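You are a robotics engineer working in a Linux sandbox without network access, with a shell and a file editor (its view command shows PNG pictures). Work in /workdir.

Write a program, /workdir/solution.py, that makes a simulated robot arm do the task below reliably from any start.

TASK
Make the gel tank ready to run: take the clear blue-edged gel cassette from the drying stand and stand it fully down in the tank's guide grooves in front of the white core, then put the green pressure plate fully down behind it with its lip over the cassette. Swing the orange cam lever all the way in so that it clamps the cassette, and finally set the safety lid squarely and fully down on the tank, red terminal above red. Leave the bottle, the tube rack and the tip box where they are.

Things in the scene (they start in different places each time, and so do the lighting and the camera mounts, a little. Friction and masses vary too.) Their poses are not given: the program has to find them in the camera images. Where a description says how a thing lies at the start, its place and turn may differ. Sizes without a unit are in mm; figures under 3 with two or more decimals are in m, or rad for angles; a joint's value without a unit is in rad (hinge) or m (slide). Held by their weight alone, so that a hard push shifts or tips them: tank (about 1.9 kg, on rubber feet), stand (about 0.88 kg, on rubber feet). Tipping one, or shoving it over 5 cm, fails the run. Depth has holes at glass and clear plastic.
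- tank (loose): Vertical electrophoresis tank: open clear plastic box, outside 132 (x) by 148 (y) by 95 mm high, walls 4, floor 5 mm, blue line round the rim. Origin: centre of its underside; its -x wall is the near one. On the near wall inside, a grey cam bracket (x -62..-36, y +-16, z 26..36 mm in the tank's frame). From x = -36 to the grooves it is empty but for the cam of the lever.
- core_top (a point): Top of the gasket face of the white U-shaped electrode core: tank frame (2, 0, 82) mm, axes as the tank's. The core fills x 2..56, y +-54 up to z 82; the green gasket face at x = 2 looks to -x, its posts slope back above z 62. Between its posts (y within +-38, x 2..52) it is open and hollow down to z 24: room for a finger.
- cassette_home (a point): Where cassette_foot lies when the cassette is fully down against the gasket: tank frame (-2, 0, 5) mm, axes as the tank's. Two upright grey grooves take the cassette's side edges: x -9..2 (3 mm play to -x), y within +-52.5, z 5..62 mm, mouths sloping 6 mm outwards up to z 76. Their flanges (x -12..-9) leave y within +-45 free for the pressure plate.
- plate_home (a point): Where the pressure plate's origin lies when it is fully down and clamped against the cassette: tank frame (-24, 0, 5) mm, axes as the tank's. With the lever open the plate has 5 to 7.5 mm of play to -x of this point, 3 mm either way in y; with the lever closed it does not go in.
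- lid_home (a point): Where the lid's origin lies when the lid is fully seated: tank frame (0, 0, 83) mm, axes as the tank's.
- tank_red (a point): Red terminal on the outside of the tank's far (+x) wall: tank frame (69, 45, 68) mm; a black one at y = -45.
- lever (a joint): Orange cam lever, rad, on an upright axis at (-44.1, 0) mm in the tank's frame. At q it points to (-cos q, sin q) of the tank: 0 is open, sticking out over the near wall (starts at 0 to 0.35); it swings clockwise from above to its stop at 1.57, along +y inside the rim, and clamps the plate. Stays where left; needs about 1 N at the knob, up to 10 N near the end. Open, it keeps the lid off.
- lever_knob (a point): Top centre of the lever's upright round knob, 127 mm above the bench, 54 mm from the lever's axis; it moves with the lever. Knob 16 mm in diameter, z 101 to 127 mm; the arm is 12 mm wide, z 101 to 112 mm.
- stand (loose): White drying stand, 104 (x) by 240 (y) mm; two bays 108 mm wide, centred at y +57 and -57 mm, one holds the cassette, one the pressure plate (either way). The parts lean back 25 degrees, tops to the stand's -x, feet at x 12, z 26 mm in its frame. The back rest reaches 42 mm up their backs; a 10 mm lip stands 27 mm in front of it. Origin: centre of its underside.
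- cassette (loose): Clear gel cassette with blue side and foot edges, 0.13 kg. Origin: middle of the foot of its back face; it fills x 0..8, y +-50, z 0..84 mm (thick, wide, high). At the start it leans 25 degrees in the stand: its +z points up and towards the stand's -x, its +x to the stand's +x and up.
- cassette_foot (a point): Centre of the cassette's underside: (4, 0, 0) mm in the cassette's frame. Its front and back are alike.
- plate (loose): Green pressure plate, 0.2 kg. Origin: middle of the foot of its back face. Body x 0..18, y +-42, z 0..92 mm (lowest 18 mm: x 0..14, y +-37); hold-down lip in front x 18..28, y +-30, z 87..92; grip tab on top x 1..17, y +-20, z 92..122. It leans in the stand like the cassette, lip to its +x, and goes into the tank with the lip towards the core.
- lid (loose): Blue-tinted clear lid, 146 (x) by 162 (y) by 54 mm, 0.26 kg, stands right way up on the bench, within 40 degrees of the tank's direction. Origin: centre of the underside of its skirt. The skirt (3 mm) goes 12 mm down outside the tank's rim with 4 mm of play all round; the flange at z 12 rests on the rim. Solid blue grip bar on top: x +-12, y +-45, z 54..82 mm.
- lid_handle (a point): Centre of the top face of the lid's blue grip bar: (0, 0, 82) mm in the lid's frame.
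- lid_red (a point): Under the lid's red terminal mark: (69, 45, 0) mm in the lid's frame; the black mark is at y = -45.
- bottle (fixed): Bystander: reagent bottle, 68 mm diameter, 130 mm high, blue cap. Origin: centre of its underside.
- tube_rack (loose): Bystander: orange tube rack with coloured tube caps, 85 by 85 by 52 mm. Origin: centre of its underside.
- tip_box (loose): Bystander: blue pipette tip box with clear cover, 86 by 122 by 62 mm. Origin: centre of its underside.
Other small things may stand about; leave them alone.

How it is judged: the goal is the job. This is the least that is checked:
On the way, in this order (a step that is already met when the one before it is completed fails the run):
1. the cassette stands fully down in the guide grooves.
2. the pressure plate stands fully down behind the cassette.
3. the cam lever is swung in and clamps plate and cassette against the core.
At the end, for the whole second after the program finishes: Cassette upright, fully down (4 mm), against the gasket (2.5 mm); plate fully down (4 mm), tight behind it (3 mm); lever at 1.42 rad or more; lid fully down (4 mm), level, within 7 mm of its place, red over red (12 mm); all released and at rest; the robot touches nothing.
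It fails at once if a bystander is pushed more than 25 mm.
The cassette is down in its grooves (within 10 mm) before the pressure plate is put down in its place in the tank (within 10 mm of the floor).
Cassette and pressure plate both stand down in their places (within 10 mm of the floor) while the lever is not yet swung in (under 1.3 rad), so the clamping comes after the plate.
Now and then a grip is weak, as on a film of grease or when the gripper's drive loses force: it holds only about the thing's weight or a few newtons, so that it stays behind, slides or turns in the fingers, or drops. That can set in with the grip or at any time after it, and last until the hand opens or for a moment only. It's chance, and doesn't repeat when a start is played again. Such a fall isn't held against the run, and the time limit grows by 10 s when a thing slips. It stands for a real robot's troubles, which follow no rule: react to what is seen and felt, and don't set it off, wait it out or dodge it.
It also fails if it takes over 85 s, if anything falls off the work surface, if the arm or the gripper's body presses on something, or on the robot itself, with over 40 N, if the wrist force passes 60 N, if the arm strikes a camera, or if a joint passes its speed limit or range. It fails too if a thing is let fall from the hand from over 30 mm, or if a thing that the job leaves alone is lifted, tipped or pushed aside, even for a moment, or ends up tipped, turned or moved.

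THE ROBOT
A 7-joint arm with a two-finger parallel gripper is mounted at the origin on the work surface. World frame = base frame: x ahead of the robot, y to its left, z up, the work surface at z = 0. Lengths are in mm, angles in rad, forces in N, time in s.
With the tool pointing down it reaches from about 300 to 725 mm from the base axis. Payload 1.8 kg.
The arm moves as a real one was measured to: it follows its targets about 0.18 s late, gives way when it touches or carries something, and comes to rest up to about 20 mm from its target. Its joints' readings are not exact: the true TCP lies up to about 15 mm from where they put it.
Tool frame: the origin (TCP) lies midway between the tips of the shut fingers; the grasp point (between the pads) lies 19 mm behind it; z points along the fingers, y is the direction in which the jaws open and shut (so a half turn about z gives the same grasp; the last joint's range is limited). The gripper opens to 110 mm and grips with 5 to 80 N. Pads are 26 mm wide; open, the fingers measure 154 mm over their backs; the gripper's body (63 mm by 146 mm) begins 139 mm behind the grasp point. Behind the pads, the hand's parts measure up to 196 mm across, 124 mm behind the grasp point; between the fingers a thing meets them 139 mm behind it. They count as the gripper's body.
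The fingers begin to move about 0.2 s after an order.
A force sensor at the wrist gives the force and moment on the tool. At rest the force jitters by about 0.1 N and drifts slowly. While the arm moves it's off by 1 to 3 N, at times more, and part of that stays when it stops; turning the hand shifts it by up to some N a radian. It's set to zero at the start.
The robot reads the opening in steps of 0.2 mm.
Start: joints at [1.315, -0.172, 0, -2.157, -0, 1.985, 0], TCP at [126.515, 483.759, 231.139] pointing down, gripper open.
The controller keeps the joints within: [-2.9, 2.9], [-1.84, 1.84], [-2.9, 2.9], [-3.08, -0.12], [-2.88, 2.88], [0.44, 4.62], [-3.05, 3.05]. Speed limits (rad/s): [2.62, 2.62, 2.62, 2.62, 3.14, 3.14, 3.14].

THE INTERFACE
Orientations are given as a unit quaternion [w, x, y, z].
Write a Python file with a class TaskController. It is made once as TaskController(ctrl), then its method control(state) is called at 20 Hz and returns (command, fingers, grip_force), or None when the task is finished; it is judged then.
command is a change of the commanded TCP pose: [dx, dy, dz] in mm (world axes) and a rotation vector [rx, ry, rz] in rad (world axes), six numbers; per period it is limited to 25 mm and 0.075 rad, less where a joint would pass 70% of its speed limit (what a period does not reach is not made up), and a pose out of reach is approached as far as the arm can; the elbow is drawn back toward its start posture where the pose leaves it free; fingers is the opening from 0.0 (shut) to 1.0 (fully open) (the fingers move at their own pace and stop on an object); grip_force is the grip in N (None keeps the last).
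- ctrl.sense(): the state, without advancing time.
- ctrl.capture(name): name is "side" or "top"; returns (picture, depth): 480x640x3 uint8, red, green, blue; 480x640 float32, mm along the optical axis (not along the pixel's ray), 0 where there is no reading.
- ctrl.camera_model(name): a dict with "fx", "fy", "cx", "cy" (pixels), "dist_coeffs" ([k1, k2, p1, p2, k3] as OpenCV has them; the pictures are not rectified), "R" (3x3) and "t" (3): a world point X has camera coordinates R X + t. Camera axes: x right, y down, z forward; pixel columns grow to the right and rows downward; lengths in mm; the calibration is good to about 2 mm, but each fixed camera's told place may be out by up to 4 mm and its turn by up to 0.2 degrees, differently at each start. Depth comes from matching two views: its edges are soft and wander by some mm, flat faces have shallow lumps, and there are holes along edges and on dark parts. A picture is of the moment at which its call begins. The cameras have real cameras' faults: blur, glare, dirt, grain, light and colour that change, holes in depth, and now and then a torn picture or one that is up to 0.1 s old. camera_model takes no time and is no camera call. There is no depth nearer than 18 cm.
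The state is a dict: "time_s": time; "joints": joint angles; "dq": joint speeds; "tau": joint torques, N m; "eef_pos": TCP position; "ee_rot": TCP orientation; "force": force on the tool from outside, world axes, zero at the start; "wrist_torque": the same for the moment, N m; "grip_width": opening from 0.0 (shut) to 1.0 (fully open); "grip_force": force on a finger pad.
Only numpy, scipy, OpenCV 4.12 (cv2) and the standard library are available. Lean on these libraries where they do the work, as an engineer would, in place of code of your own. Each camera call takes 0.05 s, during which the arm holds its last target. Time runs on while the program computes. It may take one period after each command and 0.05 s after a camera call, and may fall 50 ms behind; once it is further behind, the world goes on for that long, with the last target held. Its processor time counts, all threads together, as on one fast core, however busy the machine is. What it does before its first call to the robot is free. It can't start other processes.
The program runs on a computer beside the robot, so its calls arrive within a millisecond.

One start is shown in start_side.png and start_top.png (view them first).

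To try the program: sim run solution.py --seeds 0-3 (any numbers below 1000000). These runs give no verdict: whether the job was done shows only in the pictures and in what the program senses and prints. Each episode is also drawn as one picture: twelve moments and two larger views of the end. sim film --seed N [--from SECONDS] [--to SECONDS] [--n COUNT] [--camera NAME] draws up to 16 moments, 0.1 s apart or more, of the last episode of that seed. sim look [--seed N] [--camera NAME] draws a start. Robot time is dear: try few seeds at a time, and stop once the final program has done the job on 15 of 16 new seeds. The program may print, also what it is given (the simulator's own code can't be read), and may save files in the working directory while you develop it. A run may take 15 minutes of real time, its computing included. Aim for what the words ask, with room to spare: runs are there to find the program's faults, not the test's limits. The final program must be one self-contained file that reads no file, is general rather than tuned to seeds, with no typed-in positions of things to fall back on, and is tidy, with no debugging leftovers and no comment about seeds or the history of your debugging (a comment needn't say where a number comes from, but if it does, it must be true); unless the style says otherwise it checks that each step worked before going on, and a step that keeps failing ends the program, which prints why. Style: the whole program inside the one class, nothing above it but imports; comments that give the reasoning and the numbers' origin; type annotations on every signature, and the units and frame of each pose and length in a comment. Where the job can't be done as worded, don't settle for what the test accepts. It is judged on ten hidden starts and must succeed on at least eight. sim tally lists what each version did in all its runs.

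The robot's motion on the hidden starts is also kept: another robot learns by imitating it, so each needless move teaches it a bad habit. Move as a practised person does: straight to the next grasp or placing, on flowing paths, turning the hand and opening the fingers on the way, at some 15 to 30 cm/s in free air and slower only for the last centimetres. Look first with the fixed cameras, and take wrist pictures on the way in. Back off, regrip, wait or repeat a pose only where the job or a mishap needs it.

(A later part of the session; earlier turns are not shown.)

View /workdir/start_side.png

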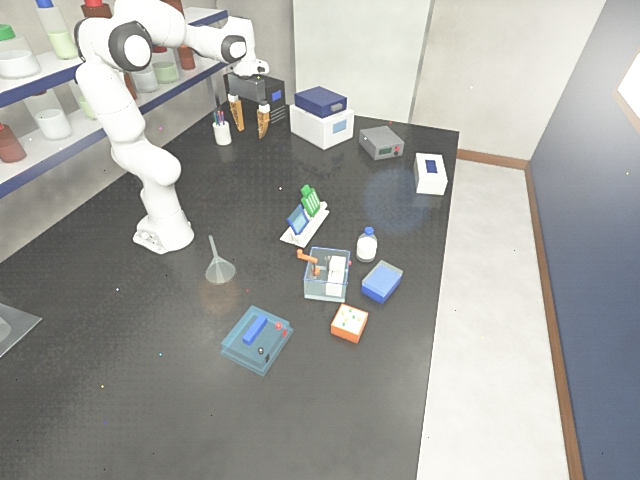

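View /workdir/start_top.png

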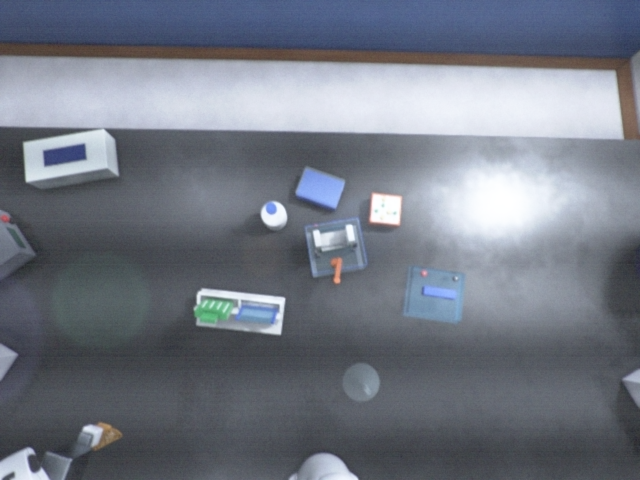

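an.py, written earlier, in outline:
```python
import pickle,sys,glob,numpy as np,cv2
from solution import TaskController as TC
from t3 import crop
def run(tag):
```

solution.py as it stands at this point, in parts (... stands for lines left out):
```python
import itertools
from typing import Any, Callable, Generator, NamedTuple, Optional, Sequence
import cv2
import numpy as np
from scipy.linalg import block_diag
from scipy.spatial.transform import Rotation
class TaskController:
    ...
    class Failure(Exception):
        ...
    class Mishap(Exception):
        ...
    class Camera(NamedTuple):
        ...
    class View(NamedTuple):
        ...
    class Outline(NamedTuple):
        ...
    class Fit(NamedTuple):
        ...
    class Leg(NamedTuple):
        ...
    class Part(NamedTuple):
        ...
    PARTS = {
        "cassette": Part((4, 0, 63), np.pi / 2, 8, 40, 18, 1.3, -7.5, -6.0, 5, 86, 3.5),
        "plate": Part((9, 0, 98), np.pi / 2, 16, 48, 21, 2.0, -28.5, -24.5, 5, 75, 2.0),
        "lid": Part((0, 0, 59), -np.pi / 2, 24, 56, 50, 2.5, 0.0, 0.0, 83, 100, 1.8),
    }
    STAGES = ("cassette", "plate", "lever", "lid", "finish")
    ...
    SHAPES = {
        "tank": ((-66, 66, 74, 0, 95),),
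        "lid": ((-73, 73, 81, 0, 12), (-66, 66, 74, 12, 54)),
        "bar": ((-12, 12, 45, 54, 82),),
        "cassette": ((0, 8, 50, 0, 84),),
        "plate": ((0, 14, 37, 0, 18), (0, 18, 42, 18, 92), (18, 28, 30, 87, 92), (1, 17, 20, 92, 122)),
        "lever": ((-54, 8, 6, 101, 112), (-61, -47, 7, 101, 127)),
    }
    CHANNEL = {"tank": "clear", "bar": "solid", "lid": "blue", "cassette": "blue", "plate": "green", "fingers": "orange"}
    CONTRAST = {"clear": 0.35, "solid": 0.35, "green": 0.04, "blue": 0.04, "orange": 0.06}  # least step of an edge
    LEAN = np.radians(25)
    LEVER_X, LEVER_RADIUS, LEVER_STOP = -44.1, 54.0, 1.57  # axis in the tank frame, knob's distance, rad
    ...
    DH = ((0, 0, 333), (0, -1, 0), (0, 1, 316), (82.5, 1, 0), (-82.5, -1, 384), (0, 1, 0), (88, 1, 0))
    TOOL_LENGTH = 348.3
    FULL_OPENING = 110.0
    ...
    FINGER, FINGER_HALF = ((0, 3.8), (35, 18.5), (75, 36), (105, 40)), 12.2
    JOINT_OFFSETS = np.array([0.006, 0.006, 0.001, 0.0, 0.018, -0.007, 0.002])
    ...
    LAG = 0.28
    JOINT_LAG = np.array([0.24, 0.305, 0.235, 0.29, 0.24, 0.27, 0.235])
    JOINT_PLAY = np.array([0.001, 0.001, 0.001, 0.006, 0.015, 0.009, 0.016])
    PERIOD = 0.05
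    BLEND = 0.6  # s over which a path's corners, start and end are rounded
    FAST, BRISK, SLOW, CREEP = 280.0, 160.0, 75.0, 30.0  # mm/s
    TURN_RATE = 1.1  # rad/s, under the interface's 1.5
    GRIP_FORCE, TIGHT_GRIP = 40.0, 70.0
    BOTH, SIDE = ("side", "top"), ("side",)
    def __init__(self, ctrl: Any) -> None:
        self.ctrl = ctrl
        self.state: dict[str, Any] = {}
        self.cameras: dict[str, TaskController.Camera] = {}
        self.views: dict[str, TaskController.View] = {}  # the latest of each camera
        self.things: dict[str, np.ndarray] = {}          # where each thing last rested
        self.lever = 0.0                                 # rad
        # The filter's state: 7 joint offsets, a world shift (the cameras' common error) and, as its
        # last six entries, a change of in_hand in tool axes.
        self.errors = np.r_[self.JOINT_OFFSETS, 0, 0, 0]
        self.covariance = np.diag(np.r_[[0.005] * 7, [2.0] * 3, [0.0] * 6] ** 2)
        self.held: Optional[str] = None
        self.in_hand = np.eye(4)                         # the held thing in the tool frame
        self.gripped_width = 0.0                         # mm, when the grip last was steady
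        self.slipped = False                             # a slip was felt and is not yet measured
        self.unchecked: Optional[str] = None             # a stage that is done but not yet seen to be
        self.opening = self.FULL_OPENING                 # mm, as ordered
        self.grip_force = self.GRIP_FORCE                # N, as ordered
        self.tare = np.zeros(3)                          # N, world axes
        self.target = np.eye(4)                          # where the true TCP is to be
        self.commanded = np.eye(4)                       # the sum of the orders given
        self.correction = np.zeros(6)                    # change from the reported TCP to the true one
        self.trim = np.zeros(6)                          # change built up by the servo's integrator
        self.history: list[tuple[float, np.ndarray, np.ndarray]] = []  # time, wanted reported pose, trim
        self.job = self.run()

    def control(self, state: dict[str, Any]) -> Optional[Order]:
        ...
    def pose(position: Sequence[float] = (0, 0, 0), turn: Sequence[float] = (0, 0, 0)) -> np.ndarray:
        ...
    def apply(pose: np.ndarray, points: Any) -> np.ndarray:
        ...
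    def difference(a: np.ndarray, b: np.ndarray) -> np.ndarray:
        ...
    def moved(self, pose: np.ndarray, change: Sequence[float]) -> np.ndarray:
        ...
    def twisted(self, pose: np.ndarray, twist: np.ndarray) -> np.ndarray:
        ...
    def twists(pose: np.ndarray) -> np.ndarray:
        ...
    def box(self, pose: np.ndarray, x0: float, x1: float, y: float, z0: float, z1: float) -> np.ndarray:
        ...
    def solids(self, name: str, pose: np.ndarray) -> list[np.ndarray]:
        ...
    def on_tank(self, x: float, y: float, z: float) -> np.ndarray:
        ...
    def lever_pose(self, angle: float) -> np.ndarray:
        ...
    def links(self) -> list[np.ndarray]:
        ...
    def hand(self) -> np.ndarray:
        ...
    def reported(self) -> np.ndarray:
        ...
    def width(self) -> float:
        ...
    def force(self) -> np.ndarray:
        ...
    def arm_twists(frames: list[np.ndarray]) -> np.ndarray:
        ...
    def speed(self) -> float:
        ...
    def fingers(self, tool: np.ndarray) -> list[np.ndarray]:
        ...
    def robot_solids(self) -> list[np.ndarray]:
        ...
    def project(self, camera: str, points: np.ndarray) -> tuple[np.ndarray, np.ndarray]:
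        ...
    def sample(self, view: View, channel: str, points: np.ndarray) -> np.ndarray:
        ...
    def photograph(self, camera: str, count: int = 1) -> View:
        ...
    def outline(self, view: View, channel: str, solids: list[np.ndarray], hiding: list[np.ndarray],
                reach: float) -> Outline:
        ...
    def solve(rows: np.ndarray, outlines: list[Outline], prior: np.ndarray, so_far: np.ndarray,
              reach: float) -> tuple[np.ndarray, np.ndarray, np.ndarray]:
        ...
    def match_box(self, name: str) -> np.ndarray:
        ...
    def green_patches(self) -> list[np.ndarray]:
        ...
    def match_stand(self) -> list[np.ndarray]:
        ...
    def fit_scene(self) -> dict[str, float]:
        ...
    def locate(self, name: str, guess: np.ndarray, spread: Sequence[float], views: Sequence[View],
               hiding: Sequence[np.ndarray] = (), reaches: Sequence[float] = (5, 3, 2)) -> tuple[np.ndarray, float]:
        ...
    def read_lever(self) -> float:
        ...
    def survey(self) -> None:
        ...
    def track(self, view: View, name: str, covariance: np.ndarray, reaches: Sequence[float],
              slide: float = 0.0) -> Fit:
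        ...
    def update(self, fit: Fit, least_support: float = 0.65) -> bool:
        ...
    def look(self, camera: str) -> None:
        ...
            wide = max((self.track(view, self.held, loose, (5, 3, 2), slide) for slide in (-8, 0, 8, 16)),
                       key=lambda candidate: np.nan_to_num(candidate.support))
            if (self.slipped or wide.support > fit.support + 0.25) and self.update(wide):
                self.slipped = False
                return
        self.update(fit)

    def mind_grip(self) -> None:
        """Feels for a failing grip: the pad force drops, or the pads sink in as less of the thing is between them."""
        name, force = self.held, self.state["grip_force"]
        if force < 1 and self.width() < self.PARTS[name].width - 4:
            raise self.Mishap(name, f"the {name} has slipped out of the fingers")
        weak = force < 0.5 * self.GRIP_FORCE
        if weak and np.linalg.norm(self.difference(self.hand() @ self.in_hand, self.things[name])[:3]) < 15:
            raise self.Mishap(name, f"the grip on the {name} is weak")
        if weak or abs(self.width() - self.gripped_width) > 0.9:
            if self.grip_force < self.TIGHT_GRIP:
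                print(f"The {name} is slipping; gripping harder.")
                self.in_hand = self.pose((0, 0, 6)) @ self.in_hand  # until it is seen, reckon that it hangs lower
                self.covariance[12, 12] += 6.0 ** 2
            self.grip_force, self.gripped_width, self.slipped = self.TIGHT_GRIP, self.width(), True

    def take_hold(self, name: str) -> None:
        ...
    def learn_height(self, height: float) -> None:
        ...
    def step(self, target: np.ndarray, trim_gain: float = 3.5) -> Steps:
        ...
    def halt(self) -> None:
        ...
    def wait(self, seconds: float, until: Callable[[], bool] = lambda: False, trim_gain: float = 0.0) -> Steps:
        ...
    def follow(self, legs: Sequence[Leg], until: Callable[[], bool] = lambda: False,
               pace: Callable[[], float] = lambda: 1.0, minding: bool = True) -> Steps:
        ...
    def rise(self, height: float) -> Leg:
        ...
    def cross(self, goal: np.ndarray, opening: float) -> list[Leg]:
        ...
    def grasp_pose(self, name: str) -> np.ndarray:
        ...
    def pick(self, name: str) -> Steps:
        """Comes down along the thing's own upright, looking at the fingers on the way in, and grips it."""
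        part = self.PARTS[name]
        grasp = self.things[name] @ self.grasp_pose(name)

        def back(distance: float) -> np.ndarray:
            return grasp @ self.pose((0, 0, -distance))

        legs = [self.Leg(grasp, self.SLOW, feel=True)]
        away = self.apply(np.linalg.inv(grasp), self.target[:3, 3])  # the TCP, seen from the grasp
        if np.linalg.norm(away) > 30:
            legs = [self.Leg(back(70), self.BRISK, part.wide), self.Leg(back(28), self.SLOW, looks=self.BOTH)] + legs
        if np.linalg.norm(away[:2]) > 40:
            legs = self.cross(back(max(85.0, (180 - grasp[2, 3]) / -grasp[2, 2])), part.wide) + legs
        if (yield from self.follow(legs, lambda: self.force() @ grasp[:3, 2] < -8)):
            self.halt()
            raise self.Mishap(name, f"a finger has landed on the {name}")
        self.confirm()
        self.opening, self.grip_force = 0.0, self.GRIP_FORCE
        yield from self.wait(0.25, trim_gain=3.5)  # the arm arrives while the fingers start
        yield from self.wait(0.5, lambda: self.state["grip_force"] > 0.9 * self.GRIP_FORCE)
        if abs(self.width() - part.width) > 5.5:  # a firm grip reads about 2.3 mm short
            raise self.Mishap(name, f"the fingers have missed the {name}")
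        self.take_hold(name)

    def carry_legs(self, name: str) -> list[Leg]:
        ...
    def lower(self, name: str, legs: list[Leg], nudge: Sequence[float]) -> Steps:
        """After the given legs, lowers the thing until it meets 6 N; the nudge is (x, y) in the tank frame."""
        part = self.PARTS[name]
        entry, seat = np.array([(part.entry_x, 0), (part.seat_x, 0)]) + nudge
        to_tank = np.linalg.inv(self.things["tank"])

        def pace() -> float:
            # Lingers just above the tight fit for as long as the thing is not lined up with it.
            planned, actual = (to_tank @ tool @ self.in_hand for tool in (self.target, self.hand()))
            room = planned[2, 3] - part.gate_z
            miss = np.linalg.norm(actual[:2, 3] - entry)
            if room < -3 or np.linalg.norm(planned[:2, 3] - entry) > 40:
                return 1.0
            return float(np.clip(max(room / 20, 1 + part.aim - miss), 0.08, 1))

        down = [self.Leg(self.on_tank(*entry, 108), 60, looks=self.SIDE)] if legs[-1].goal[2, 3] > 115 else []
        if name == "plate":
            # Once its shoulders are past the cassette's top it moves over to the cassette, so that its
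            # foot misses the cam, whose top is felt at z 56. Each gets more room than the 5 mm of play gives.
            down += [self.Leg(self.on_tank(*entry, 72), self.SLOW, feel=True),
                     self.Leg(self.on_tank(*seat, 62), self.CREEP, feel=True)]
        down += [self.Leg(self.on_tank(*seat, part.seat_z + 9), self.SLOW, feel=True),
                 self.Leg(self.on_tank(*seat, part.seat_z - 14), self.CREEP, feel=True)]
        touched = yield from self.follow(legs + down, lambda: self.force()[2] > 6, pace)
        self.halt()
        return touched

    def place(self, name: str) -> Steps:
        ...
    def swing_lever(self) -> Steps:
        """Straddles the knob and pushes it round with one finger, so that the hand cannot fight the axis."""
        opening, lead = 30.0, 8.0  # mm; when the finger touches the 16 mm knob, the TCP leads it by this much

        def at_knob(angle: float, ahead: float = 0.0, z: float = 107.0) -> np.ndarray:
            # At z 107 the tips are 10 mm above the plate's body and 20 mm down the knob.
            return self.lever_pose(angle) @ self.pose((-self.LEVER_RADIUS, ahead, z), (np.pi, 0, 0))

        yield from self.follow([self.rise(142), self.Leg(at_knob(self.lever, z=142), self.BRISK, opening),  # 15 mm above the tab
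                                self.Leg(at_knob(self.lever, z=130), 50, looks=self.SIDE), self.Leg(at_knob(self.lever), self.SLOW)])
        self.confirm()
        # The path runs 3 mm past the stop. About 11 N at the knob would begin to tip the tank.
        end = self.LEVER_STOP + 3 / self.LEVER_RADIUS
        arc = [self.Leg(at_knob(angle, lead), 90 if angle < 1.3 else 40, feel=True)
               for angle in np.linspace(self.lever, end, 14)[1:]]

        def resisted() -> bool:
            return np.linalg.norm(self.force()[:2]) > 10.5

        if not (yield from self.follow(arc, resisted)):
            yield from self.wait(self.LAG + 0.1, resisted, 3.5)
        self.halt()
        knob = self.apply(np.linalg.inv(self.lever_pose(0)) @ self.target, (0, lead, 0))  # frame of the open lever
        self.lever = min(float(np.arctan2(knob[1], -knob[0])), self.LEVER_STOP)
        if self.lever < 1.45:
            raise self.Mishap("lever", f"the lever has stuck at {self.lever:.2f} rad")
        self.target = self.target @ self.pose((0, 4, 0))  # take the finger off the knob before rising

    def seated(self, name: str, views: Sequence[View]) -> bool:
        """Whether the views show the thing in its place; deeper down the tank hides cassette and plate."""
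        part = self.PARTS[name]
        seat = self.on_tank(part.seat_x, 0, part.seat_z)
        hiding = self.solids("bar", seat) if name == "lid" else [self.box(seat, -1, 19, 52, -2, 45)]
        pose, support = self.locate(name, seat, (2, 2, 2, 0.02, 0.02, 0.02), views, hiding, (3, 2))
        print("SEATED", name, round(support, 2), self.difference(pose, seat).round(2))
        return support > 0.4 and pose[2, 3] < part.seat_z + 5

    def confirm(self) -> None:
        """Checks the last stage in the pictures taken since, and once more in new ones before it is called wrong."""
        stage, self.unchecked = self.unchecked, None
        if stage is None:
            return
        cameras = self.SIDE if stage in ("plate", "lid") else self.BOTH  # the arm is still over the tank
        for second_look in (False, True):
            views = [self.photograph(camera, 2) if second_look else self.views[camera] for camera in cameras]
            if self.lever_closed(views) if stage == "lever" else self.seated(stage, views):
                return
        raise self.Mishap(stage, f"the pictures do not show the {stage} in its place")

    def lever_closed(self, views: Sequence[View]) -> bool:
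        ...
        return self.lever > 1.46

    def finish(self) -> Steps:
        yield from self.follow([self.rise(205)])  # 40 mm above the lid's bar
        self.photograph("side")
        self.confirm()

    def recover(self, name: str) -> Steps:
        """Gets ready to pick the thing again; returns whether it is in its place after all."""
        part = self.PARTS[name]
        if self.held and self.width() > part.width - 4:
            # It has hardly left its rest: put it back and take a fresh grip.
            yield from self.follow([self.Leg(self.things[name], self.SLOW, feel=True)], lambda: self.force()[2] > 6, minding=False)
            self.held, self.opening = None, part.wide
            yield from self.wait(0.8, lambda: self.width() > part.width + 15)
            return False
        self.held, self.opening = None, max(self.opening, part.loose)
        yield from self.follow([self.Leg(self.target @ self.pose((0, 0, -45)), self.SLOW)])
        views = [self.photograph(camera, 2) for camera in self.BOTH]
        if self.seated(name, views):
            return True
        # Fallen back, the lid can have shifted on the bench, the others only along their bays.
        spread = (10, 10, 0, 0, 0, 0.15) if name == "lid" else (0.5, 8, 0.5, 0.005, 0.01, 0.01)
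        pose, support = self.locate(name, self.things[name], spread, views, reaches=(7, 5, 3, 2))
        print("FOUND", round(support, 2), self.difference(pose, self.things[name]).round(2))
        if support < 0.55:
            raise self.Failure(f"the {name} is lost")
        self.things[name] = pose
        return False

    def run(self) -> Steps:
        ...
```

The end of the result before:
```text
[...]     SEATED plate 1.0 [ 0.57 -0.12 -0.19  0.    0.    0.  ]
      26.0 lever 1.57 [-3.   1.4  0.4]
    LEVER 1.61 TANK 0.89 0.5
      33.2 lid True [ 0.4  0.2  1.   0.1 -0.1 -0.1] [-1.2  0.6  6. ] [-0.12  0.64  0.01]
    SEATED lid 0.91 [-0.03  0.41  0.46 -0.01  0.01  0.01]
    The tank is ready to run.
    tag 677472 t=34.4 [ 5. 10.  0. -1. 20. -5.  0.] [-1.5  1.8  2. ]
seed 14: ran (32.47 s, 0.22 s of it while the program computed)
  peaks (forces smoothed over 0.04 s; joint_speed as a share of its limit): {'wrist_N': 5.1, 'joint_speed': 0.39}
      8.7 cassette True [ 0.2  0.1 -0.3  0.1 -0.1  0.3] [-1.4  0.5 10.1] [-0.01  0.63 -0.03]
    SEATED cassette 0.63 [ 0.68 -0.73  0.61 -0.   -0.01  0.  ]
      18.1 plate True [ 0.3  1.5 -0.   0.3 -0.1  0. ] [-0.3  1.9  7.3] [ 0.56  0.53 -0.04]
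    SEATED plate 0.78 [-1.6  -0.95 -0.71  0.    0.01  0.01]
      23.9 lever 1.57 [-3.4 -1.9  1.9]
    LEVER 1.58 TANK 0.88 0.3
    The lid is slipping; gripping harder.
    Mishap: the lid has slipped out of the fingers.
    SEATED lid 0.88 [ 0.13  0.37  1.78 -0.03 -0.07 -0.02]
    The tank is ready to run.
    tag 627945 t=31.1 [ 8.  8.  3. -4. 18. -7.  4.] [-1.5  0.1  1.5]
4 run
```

```bash
cd /workdir && python3 an.py 627945 log 25.5 31.2 2; sim film --seed 14 --from 27.5 --to 32 --n 12; ls -t pics | head
```

```text
25.52 - [ -58.9 -139.5  177.3] err [ 1.5 -1.8  0.1] [-0.4  0.1 -0.1] trim [0.5 5.5 7.5] F [-0.4  0.4 -0.8] w 56.0 g 0.0 cpu 2
25.62 - [ -66.1 -166.6  178.4] err [ 2.4 -2.2  0.8] [-0.3  0.1 -0.1] trim [-0.4  6.   7.3] F [-0.2  0.2  0.2] w 56.0 g 0.0 cpu 1
25.72 - [ -75.8 -194.5  179. ] err [ 2.1 -3.7  1. ] [-0.4  0.1 -0. ] trim [-1.4  7.   7. ] F [-0.   0.3  0.5] w 56.0 g 0.0 cpu 1
25.82 - [ -87.7 -220.3  179. ] err [ 0.9 -3.5  0.7] [-0.3  0.2 -0. ] trim [-2.   8.2  6.7] F [-1.4 -0.1  0.1] w 56.0 g 0.0 cpu 2
25.92 - [-100.6 -244.   179.3] err [-0.  -1.8  0.6] [-0.2  0.2 -0. ] trim [-2.2  9.   6.5] F [ 0.8  0.8 -0.6] w 56.0 g 0.0 cpu 0
26.02 - [-114.3 -267.9  179.8] err [-0.7 -0.9  0.8] [-0.1  0.3  0. ] trim [-2.1  9.4  6.2] F [-0.7 -0.5  0.2] w 56.0 g 0.0 cpu 0
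26.12 - [-129.2 -291.2  179.8] err [-1.4 -0.1  0.5] [-0.   0.4  0.1] trim [-1.7  9.6  6. ] F [ 0.4 -0.1  0.6] w 56.0 g 0.0 cpu 2
26.22 - [-144.3 -311.3  177.7] err [-2.4  1.8 -0.9] [0.3 0.5 0.1] trim [-0.9  9.2  6.2] F [ 0.6 -0.3  0.6] w 56.0 g 0.0 cpu 2
26.32 - [-157.  -327.1  172.4] err [-3.4  2.9 -2.1] [0.4 0.6 0. ] trim [0.4 8.5 6.8] F [ 0.1 -1.1  0.5] w 56.0 g 0.0 cpu 2
26.42 - [-164.9 -336.6  163.6] err [-4.   3.1 -1.7] [ 0.3  0.3 -0.1] trim [1.9 7.7 7.5] F [-0.3  0.1  0.1] w 56.0 g 0.0 cpu 0
26.57 - [-168.2 -339.3  145.3] err [-3.6  4.2  0.4] [ 0.3  0.2 -0.2] trim [4.4 6.  7.5] F [-0.1  0.5 -0.5] w 56.0 g 0.0 cpu 1
26.72 - [-164.3 -339.1  127.8] err [1.2 4.3 1.1] [0.1 0.1 0. ] trim [4.8 3.8 7. ] F [ 0.3  0.6 -0.4] w 56.0 g 0.0 cpu 14
26.82 - [-163.  -340.1  117.6] err [2.6 3.3 0.1] [-0.1 -0.   0.1] trim [4.2 2.4 6.9] F [ 0.2  0.3 -0.2] w 56.0 g 0.0 cpu 1
26.97 - [-166.3 -340.5  106.2] err [-0.4  1.5 -0.3] [0.1 0.2 0. ] trim [4.2 1.3 7.1] F [-0.4 -0.3 -0.3] w 56.0 g 0.0 cpu 0
27.07 - [-167.  -341.7  100. ] err [-1.1  0.2  1. ] [ 0.1  0.1 -0.1] trim [4.7 1.2 6.9] F [0.6 0.1 0. ] w 56.0 g 0.0 cpu 1
27.17 - [-165.7 -342.    93.1] err [0.1 0.3 1.7] [-0.  -0.1 -0.1] trim [4.8 1.2 6.3] F [ 0.1 -0.4  0.3] w 56.0 g 0.0 cpu 2
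27.27 - [-165.2 -341.4   84.8] err [0.4 1.3 1.1] [-0.  -0.  -0.1] trim [4.7 0.8 5.8] F [0.6 0.  0.4] w 56.0 g 0.0 cpu 0
27.37 - [-165.2 -341.9   76.4] err [0.4 1.1 0.3] [-0.  0. -0.] trim [4.6 0.3 5.7] F [ 1.2  0.1 -0.4] w 56.0 g 0.0 cpu 0
27.47 - [-165.  -343.3   69.6] err [ 0.5 -0.2  0.6] [-0.1 -0.  -0. ] trim [4.5 0.2 5.5] F [ 0.5 -0.2 -0.6] w 56.0 g 0.0 cpu 0
27.57 - [-165.3 -343.9   65.1] err [ 0.1 -0.7  1.6] [-0.   0.  -0.1] trim [4.3 0.4 5. ] F [ 0.5  0.  -0.3] w 56.0 g 0.0 cpu 0
27.67 - [-165.2 -343.3   62.8] err [ 0.1 -0.2  2.5] [ 0.1  0.  -0. ] trim [4.3 0.6 4.2] F [0.3 0.3 0.2] w 56.0 g 0.0 cpu 11
27.77 - [-164.4 -342.8   61.9] err [0.8 0.3 2.7] [ 0.1 -0.1 -0. ] trim [4.1 0.4 3.3] F [-0.1  0.6  0.2] w 56.0 g 0.0 cpu 0
27.87 - [-164.  -342.6   61.6] err [1.1 0.6 2.6] [ 0.1 -0.2 -0. ] trim [3.8 0.2 2.4] F [-0.   0.4 -0.3] w 56.0 g 0.0 cpu 0
27.97 - [-164.2 -342.5   61.3] err [0.9 0.7 2.3] [ 0.2 -0.2 -0.1] trim [3.8 0.2 2.4] F [-0.1  0.3  0.1] w 30.1 g 0.0 cpu 1
28.07 lid [-164.5 -343.4   -0. ] err [0.8 0.7 2.1] [ 0.2 -0.2 -0.1] trim [ 3.5 -0.1  1.6] F [-1.   1.   4.7] w 21.7 g 40.0 cpu 0
28.17 lid [-164.4 -343.3   -0. ] err [0.8 0.8 2.2] [ 0.3 -0.3 -0.1] trim [ 3.3 -0.4  0.9] F [-0.5  0.2  1.5] w 21.7 g 40.0 cpu 2
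28.27 lid [-164.4 -343.2   -0.1] err [0.8 0.8 2.1] [ 0.3 -0.3 -0.1] trim [ 3.1 -0.7  0.1] F [0.2 0.  0.4] w 22.1 g 21.3 cpu 0
28.37 lid [-164.5 -343.3   -0. ] err [0.8 0.8 2. ] [ 0.3 -0.2  0.1] trim [ 2.8 -1.1 -0.6] F [ 0.5 -0.4 -0.8] w 22.1 g 20.9 cpu 0
28.47 lid [-164.5 -343.4    0.2] err [0.9 0.8 0.8] [ 0.2 -0.2  0.2] trim [ 2.6 -1.4 -1. ] F [ 0.2  0.  -2.5] w 22.1 g 20.9 cpu 0
28.62 lid [-163.8 -344.4    3.9] err [ 1.6  0.  -2.6] [ 0.  -0.3  0.4] trim [ 1.9 -1.6  0. ] F [ 0.1 -0.  -3.1] w 21.9 g 20.9 cpu 22
28.72 lid [-163.3 -344.7   12.4] err [ 2.  -0.4 -2.8] [-0.  -0.4  0.6] trim [ 1.3 -1.7  1. ] F [ 0.2  0.  -1.3] w 20.9 g 20.9 cpu 2
28.87 - [-162.8 -343.9   94.9] err [ 1.7 -1.1  2.2] [-0.1 -0.3  0.4] trim [ 0.5 -1.4  0.8] F [ 0.1 -0.3  1.2] w 2.2 g 0.0 cpu 1
28.97 - [-161.  -344.3  111.6] err [ 3.2 -1.7  6.7] [-0.2 -0.6  0.4] trim [-0.6 -1.1 -1.3] F [ 0.  -0.1  1.6] w 0.5 g 0.0 cpu 0
29.07 - [-161.7 -342.6  121.2] err [ 2.4 -0.1  1. ] [-0.1 -0.7  0.2] trim [-1.6 -1.  -2.5] F [-0.2  0.7  1.6] w 0.5 g 0.0 cpu 1
29.17 - [-164.1 -341.9  121.6] err [ 0.2  0.7 -3.6] [ 0.  -0.3  0.2] trim [-1.9 -1.3 -1.3] F [ 0.3 -0.4 -0.8] w 26.4 g 0.0 cpu 0
29.27 - [-165.6 -341.7  122.4] err [-1.2  0.9 -3.3] [0.1 0.  0.2] trim [-1.4 -1.5 -0.1] F [-0.2 -0.1 -0.5] w 47.0 g 0.0 cpu 1
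29.37 - [-163.9 -342.7  125.3] err [ 0.7 -0.1 -2.3] [ 0.  -0.1  0.2] trim [-1.5 -1.6  0.8] F [-0.1  0.4 -0.7] w 49.5 g 0.0 cpu 1
29.47 - [-163.2 -342.8  129.8] err [ 1.3 -0.2 -2.1] [ 0.1 -0.1  0.1] trim [-1.9 -1.6  1.6] F [ 0.2 -0.6  0.1] w 50.0 g 0.0 cpu 2
29.57 - [-164.1 -342.6  136.5] err [ 0.4 -0.  -1.7] [0.1 0.  0.2] trim [-2.2 -1.6  2.2] F [ 0.2 -0.2 -0.1] w 50.0 g 0.0 cpu 0
29.67 - [-163.9 -342.6  145.1] err [ 0.6 -0.1 -0.4] [ 0.1 -0.   0.1] trim [-2.3 -1.6  2.5] F [0.3 0.7 0.3] w 50.0 g 0.0 cpu 0
29.77 - [-163.8 -342.2  153.7] err [0.6 0.3 0.7] [ 0.1 -0.1  0.1] trim [-2.6 -1.7  2.3] F [0.2 0.1 0. ] w 50.0 g 0.0 cpu 2
29.87 - [-164.6 -342.   160.5] err [-0.2  0.5  0.4] [ 0.1 -0.1  0.1] trim [-2.5 -1.9  2.1] F [-0.5 -0.4  0.7] w 50.0 g 0.0 cpu 0
29.97 - [-164.7 -342.1  164.6] err [-0.3  0.4 -1. ] [ 0.  -0.1  0.1] trim [-2.4 -2.   2.3] F [-0.2 -0.1  0.3] w 50.0 g 0.0 cpu 2
30.07 - [-164.3 -342.2  166.5] err [ 0.2  0.4 -2.4] [ 0.  -0.1  0.1] trim [-2.4 -2.2  3. ] F [ 0.3  0.1 -0.2] w 50.0 g 0.0 cpu 0
30.37 - [-165.1 -342.2  168. ] err [-0.4  0.3 -2.3] [0.1 0.1 0.1] trim [-2.  -2.6  5.7] F [-0.2  0.  -0.2] w 50.0 g 0.0 cpu 1
30.47 - [-165.  -342.2  168.1] err [-0.3  0.3 -2.2] [0.1 0.1 0.1] trim [-1.9 -2.6  6.4] F [ 0.  -0.  -0.2] w 50.0 g 0.0 cpu 0
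30.57 - [-164.4 -342.5  169.6] err [ 0.4  0.  -1.4] [0.1 0.  0. ] trim [-1.9 -2.7  7. ] F [ 0.1 -0.3 -0.5] w 50.0 g 0.0 cpu 1
30.67 - [-163.8 -342.7  174.6] err [ 0.8 -0.2  1.8] [ 0.  -0.   0.1] trim [-2.2 -2.7  6.7] F [ 0.1 -0.3 -0.5] w 50.0 g 0.0 cpu 2
30.77 - [-163.3 -343.2  183. ] err [ 1.2 -0.7  4. ] [-0.  -0.1  0. ] trim [-2.6 -2.6  5.5] F [ 0.5 -0.4 -0.4] w 50.0 g 0.0 cpu 0
30.87 - [-163.5 -342.9  192. ] err [ 0.9 -0.4  3.3] [-0.  -0.2  0. ] trim [-3.  -2.4  4.2] F [-0.7  0.1  0.6] w 50.0 g 0.0 cpu 1
30.97 - [-164.6 -342.   198.6] err [-0.2  0.5  0.7] [ 0.  -0.1  0. ] trim [-3.  -2.6  3.7] F [-0.4  0.5  1. ] w 50.0 g 0.0 cpu 2
picture: /workdir/pics/part_1_14.png
part_1_14.png
film_45_14.png
film_45_13.png
film_45_12.png
film_45_7.png
part_0_7.png
film_41_11.png
film_41_10.png
film_41_9.png
film_41_8.png
```

View /workdir/pics/film_45_14.png

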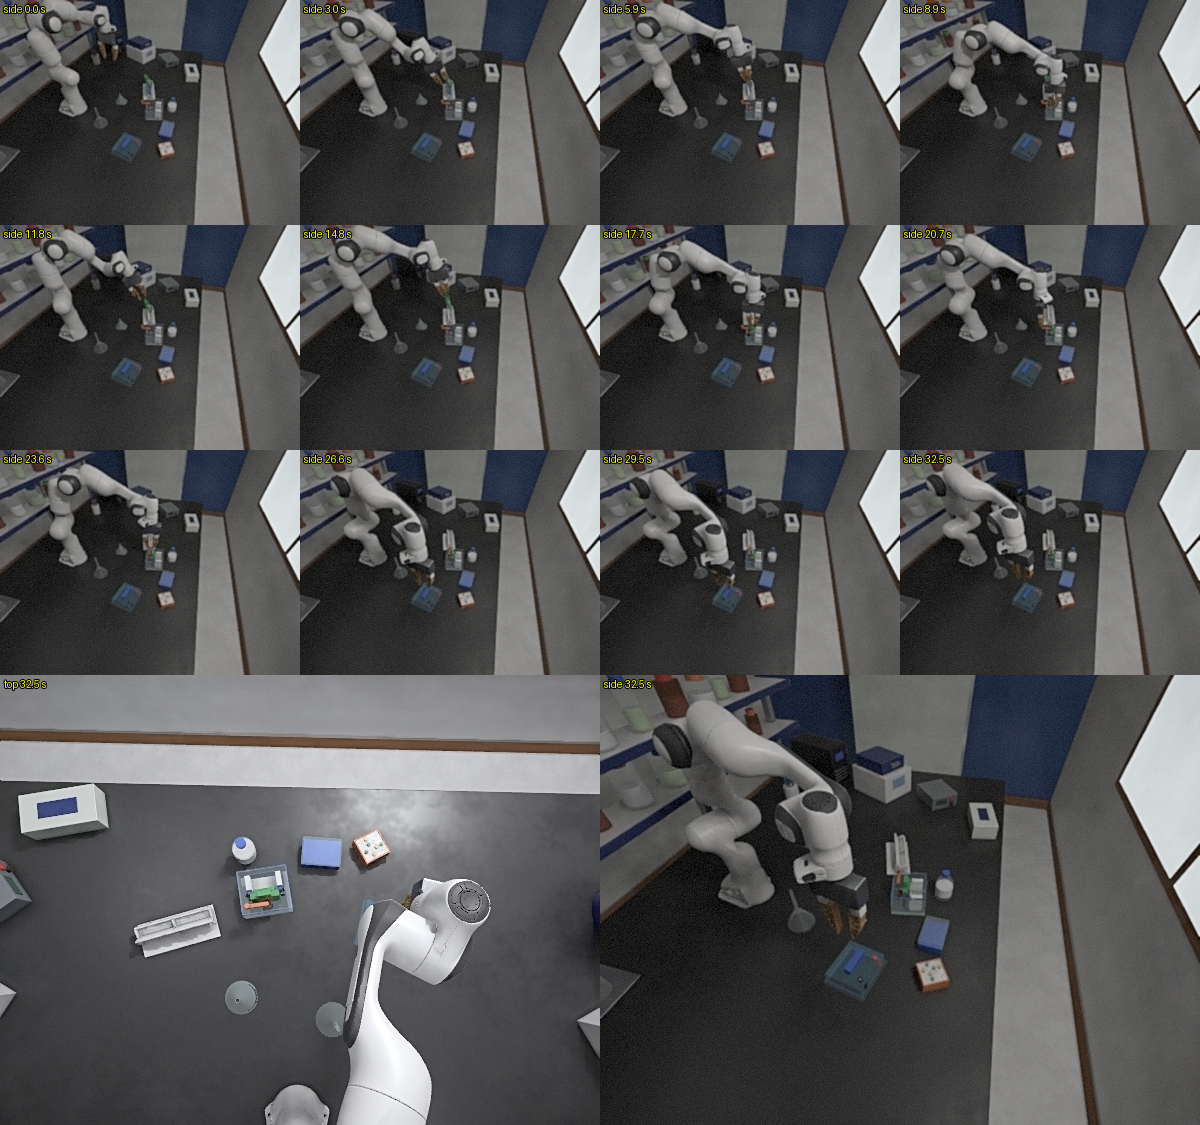

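```bash
cd /workdir && cat > bt.py <<'E'
import glob,os,numpy as np,cv2
from an import run,shots,TC
class C:
    def __init__(s,sh): s.sh=sh
    def sense(s): return s.sh['state']
    def capture(s,n): return s.sh['rgb'],s.sh['depth'].astype(np.float32)
def view(t,s):
    t.ctrl=C(s); t.errors=s['errors']; return t.photograph(s['cam'])
def bar(t,pose,v):
    P=t.apply(pose,[[(x,y,82) for x in (-5,0,5) for y in np.linspace(-36,36,7)]])
    e=t.apply(np.linalg.inv(t.cameras[v.camera].pose),P)[...,2]; d=t.sample(v,'depth',P)
    return (np.abs(d-e)<12).mean(), np.median(d-e)
if __name__=='__main__':
  for tag in sorted(os.listdir('runs')):
    d,t=run(tag); S=shots(tag); seat=t.on_tank(0,0,83); out=[]
    for s,p in ((S[-1],seat),(S[0],seat),(S[3],seat),(S[0],t.things['lid']),(S[3],t.things['lid'])):
        out.append('%s %.2f %5.0f'%(s['cam'],*bar(t,p,view(t,s))))
    print(tag,' | '.join(out))
  d,t=run('627945'); S=[s for s in shots('627945') if 30<s['state']['time_s']<30.5]; V=[view(t,s) for s in S[::2]]
  p,su=t.locate('lid',t.things['lid'],(10,10,0,0,0,.15),V,reaches=(7,5,3,2)); print(su,t.difference(p,t.things['lid']).round(3).tolist(),[bar(t,p,v) for v in V])
E
python3 bt.py
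```

```text
266285 side 0.71    -1 | side 0.00 -1112 | top 0.00   133 | side 0.00 -1112 | top 0.00   133
292120 side 0.95     1 | side 0.00 -1183 | top 0.00   142 | side 0.52     3 | top 1.00    -0
455181 side 0.76    -5 | side 0.00 -1066 | top 0.00   136 | side 0.95    -2 | top 0.95    -2
458459 side 0.81   -10 | side 0.00 -1187 | top 0.00   138 | side 0.81    -8 | top 1.00     1
471324 side 0.86     3 | side 0.00 -1029 | top 0.00   143 | side 1.00    -2 | top 0.95     4
486377 side 0.76    -4 | side 0.00 -1182 | top 0.00   140 | side 0.00 -1182 | top 0.00   140
489350 side 0.86     1 | side 0.00 -1100 | top 0.00   144 | side 1.00     3 | top 0.95     6
501726 side 0.90     1 | side 0.00 -1148 | top 0.00   137 | side 0.43     4 | top 1.00    -1
502277 side 0.76    -0 | side 0.00 -1159 | top 0.00   143 | side 0.00 -1159 | top 0.00   143
508160 side 0.86    -1 | side 0.00  -925 | top 0.00   137 | side 0.95     2 | top 1.00    -3
621857 side 0.62    -4 | side 0.00 -1042 | top 0.00   127 | side 1.00    -1 | top 0.95    -4
627945 side 0.00  -244 | side 0.00 -1146 | top 0.00   146 | side 1.00    -3 | top 1.00    -0
677472 side 0.86     3 | side 0.00 -1091 | top 0.00   141 | side 0.90    -4 | top 1.00     2
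694371 side 0.86    -0 | side 0.00 -1029 | top 0.00   137 | side 0.00 -1029 | top 0.00   137
780193 side 0.86     2 | side 0.00 -1057 | top 0.00   145 | side 0.81     1 | top 1.00     1
0.9761904761904762 [5.895, -1.592, 0.0, 0.0, 0.0, 0.005] [(np.float64(1.0), np.float64(-1.8284182769245945)), (np.float64(0.0), np.float64(-485.7335832657668))]
```

```bash
cd /workdir && python3 - <<'E'
s=open('solution.py').read()
def rep(a,b):
    global s
    assert s.count(a)==1,a
    s=s.replace(a,b)
def between(a,b,new):
    global s
    i=s.index(a); j=s.index(b,i); s=s[:i]+new+s[j:]
between("    def mind_grip(self)","        if weak or abs(self.width()",'''    def holding(self) -> bool:
        """Whether the held thing is still between the pads."""
        return self.held is not None and self.width() > self.PARTS[self.held].width - 4

    def mind_grip(self) -> None:
        """Feels for a failing grip: the pad force drops, or the pads sink in as less of the thing is between them."""
        name, force = self.held, self.state["grip_force"]
        if force < 1 and not self.holding():
            raise self.Mishap(name, f"the {name} has slipped out of the fingers")
        weak = force < 0.8 * self.GRIP_FORCE  # a sound grip stays within 1 N of its order
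        if weak and np.linalg.norm((self.hand() @ self.in_hand - self.things[name])[:2, 3]) < 15:  # still over its rest
            raise self.Mishap(name, f"the grip on the {name} is weak")
''')
between("    def seated(self","    def confirm(",'''    def bar_seen(self, lid: np.ndarray, views: Sequence[View]) -> bool:
        """Whether the depth shows the solid bar where this pose of the lid puts it, to 15 mm.

        The outline alone is no proof of a lid, as the open tank's blue rim has much the same one.
        """
        points = self.apply(lid, [list(itertools.product((-5, 0, 5), np.linspace(-36, 36, 7), (82,)))])
        gaps = [self.sample(view, "depth", points) - self.apply(np.linalg.inv(self.cameras[view.camera].pose), points)[..., 2]
                for view in views]
        return any(np.mean(np.abs(gap) < 15) > 0.3 for gap in gaps)

    def seated(self, name: str, views: Sequence[View]) -> bool:
        """Whether the views show the thing in its place; deeper down the tank hides cassette and plate."""
        part = self.PARTS[name]
        seat = self.on_tank(part.seat_x, 0, part.seat_z)
        hiding = self.solids("bar", seat) if name == "lid" else [self.box(seat, -1, 19, 52, -2, 45)]
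        pose, support = self.locate(name, seat, (2, 2, 2, 0.02, 0.02, 0.02), views, hiding, (3, 2))
        print("SEATED", name, round(support, 2), self.difference(pose, seat).round(2))
        # With one side of its skirt on the rim the lid tilts by about 12 / 150 = 0.08 rad.
        if name == "lid" and (pose[2, 2] < np.cos(0.055) or not self.bar_seen(pose, views)):
            return False
        return support > 0.4 and pose[2, 3] < part.seat_z + 5

    def found_near(self, name: str, guess: np.ndarray, spread: Sequence[float], views: Sequence[View]) -> bool:
        """Seeks a fallen thing near a guess and notes where it rests; the spread is in its own axes."""
        pose, support = self.locate(name, guess, spread, views, reaches=(7, 5, 3, 2))
        print("FOUND", round(support, 2), self.difference(pose, guess).round(2))
        if support < 0.55 or name == "lid" and not self.bar_seen(pose, views):
            return False
        self.things[name] = pose
        return True

''')
between("    def recover(","    def run(",'''    def put_back(self, name: str) -> Steps:
        """Sets the held thing down the way it came and lets go; returns whether it was held until then."""
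        rest = self.things[name]
        lifted = (np.linalg.inv(rest) @ self.target @ self.in_hand)[2, 3]
        legs = [self.Leg(rest @ self.pose((0, 0, min(lifted, 25))), self.BRISK), self.Leg(rest, self.SLOW, feel=True)]
        yield from self.follow(legs, lambda: self.force()[2] > 6, minding=False)
        kept = self.holding()
        self.held, self.opening = None, self.PARTS[name].wide
        yield from self.wait(0.8, lambda: self.width() > self.PARTS[name].width + 15)
        return kept

    def recover(self, name: str) -> Steps:
        """Gets ready to pick the thing again; returns whether it is in its place after all."""
        part = self.PARTS[name]
        if self.holding() and (yield from self.put_back(name)):
            return False
        self.held, self.opening = None, max(self.opening, part.loose)
        yield from self.follow([self.Leg(self.target @ self.pose((0, 0, -45)), self.BRISK)])
        views = [self.photograph(camera, 2) for camera in self.BOTH]
        # Fallen back, the lid can have shifted on the bench, the others only along their bays.
        on_bench, in_bay = (10, 10, 0, 0, 0, 0.15), (0.5, 8, 0.5, 0.005, 0.01, 0.01)
        if self.found_near(name, self.things[name], on_bench if name == "lid" else in_bay, views):
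            return False
        if self.seated(name, views):
            return True
        if name == "lid":  # it may sit askew on the tank, or lie anywhere on the bench, hidden by the arm
            if self.found_near(name, self.on_tank(0, 0, part.seat_z + 6), (8, 8, 6, 0.1, 0.1, 0.1), views):
                return False
            yield from self.follow(self.cross(self.start, part.wide))
            views = [self.photograph(camera, 3) for camera in self.BOTH]
            if self.found_near(name, self.match_box(name), on_bench, views):
                return False
        raise self.Failure(f"the {name} is neither in its place nor where it can be picked up again")

''')
rep("""        self.halt()
        index, mishaps""","""        self.halt()
        self.start = self.target
        index, mishaps""")
rep("""        self.target = np.eye(4)                          # where""","""        self.start = np.eye(4)                           # the TCP at the start, where the arm hides nothing
        self.target = np.eye(4)                          # where""")
between("        yield from self.follow([self.rise(142), ","        self.confirm()\n        # The path",'''        above = at_knob(self.lever, z=142)  # 15 mm above the tab
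        if np.linalg.norm((above - self.target)[:2, 3]) < 120:
            legs = [self.rise(142), self.Leg(above, self.BRISK, opening)]
        else:  # coming back for another try
            legs = self.cross(at_knob(self.lever, z=175), opening)
        yield from self.follow(legs + [self.Leg(at_knob(self.lever, z=130), 50, looks=self.SIDE),
                                       self.Leg(at_knob(self.lever), self.SLOW)])
''')
open('solution.py','w').write(s)
E
cat > nt.py <<'E'
import os,io,contextlib,numpy as np
from bt import *
for tag in sorted(os.listdir('runs')):
    d,t=run(tag); S=shots(tag); th=S[8]['things']; t.things=dict(th); out=[]
    lid=[i for i,s in enumerate(S) if s['held']=='lid']; 
    i=lid[0]-1; V=[view(t,[s for s in S[:i+1] if s['cam']==c][-1]) for c in ('side','top')]
    for n in('cassette','plate'): out.append('%s gone %.2f'%(n,t.locate(n,th[n],(0.5,8,.5,.005,.01,.01),V,reaches=(7,5,3,2))[1]))
    V=[view(t,S[-1])]; p,su=t.locate('lid',th['lid'],(10,10,0,0,0,.15),V,reaches=(7,5,3,2)); out.append('lid gone %.2f %s'%(su,t.bar_seen(p,V)))
    # present, with the hand just above
    for n in('cassette','plate'):
        k=[i for i,s in enumerate(S) if s['held']==n][0]; V=[view(t,[s for s in S[:k] if s['cam']==c][-1]) for c in ('side','top')]
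        p,su=t.locate(n,th[n]@t.pose((0,4,0)),(0.5,8,.5,.005,.01,.01),V,reaches=(7,5,3,2)); out.append('%s there %.2f %.1f'%(n,su,np.linalg.norm((p-th[n])[:3,3])))
    print(tag,' | '.join(out))
E
python3 nt.py
```

```text
Traceback (most recent call last):
  File "/workdir/nt.py", line 2, in <module>
    from bt import *
  File "/workdir/bt.py", line 2, in <module>
    from an import run,shots,TC
  File "/workdir/an.py", line 2, in <module>
    from solution import TaskController as TC
  File "/workdir/solution.py", line 6, in <module>
    from scipy.linalg import block_diag
  File "scipy/linalg/_cythonized_array_utils.pyx", line 11, in init scipy.linalg._cythonized_array_utils
  File "/workdir/nt.py", line 4, in <module>
    d,t=run(tag); S=shots(tag); th=S[8]['things']; t.things=dict(th); out=[]
        ^^^
NameError: name 'run' is not defined
```

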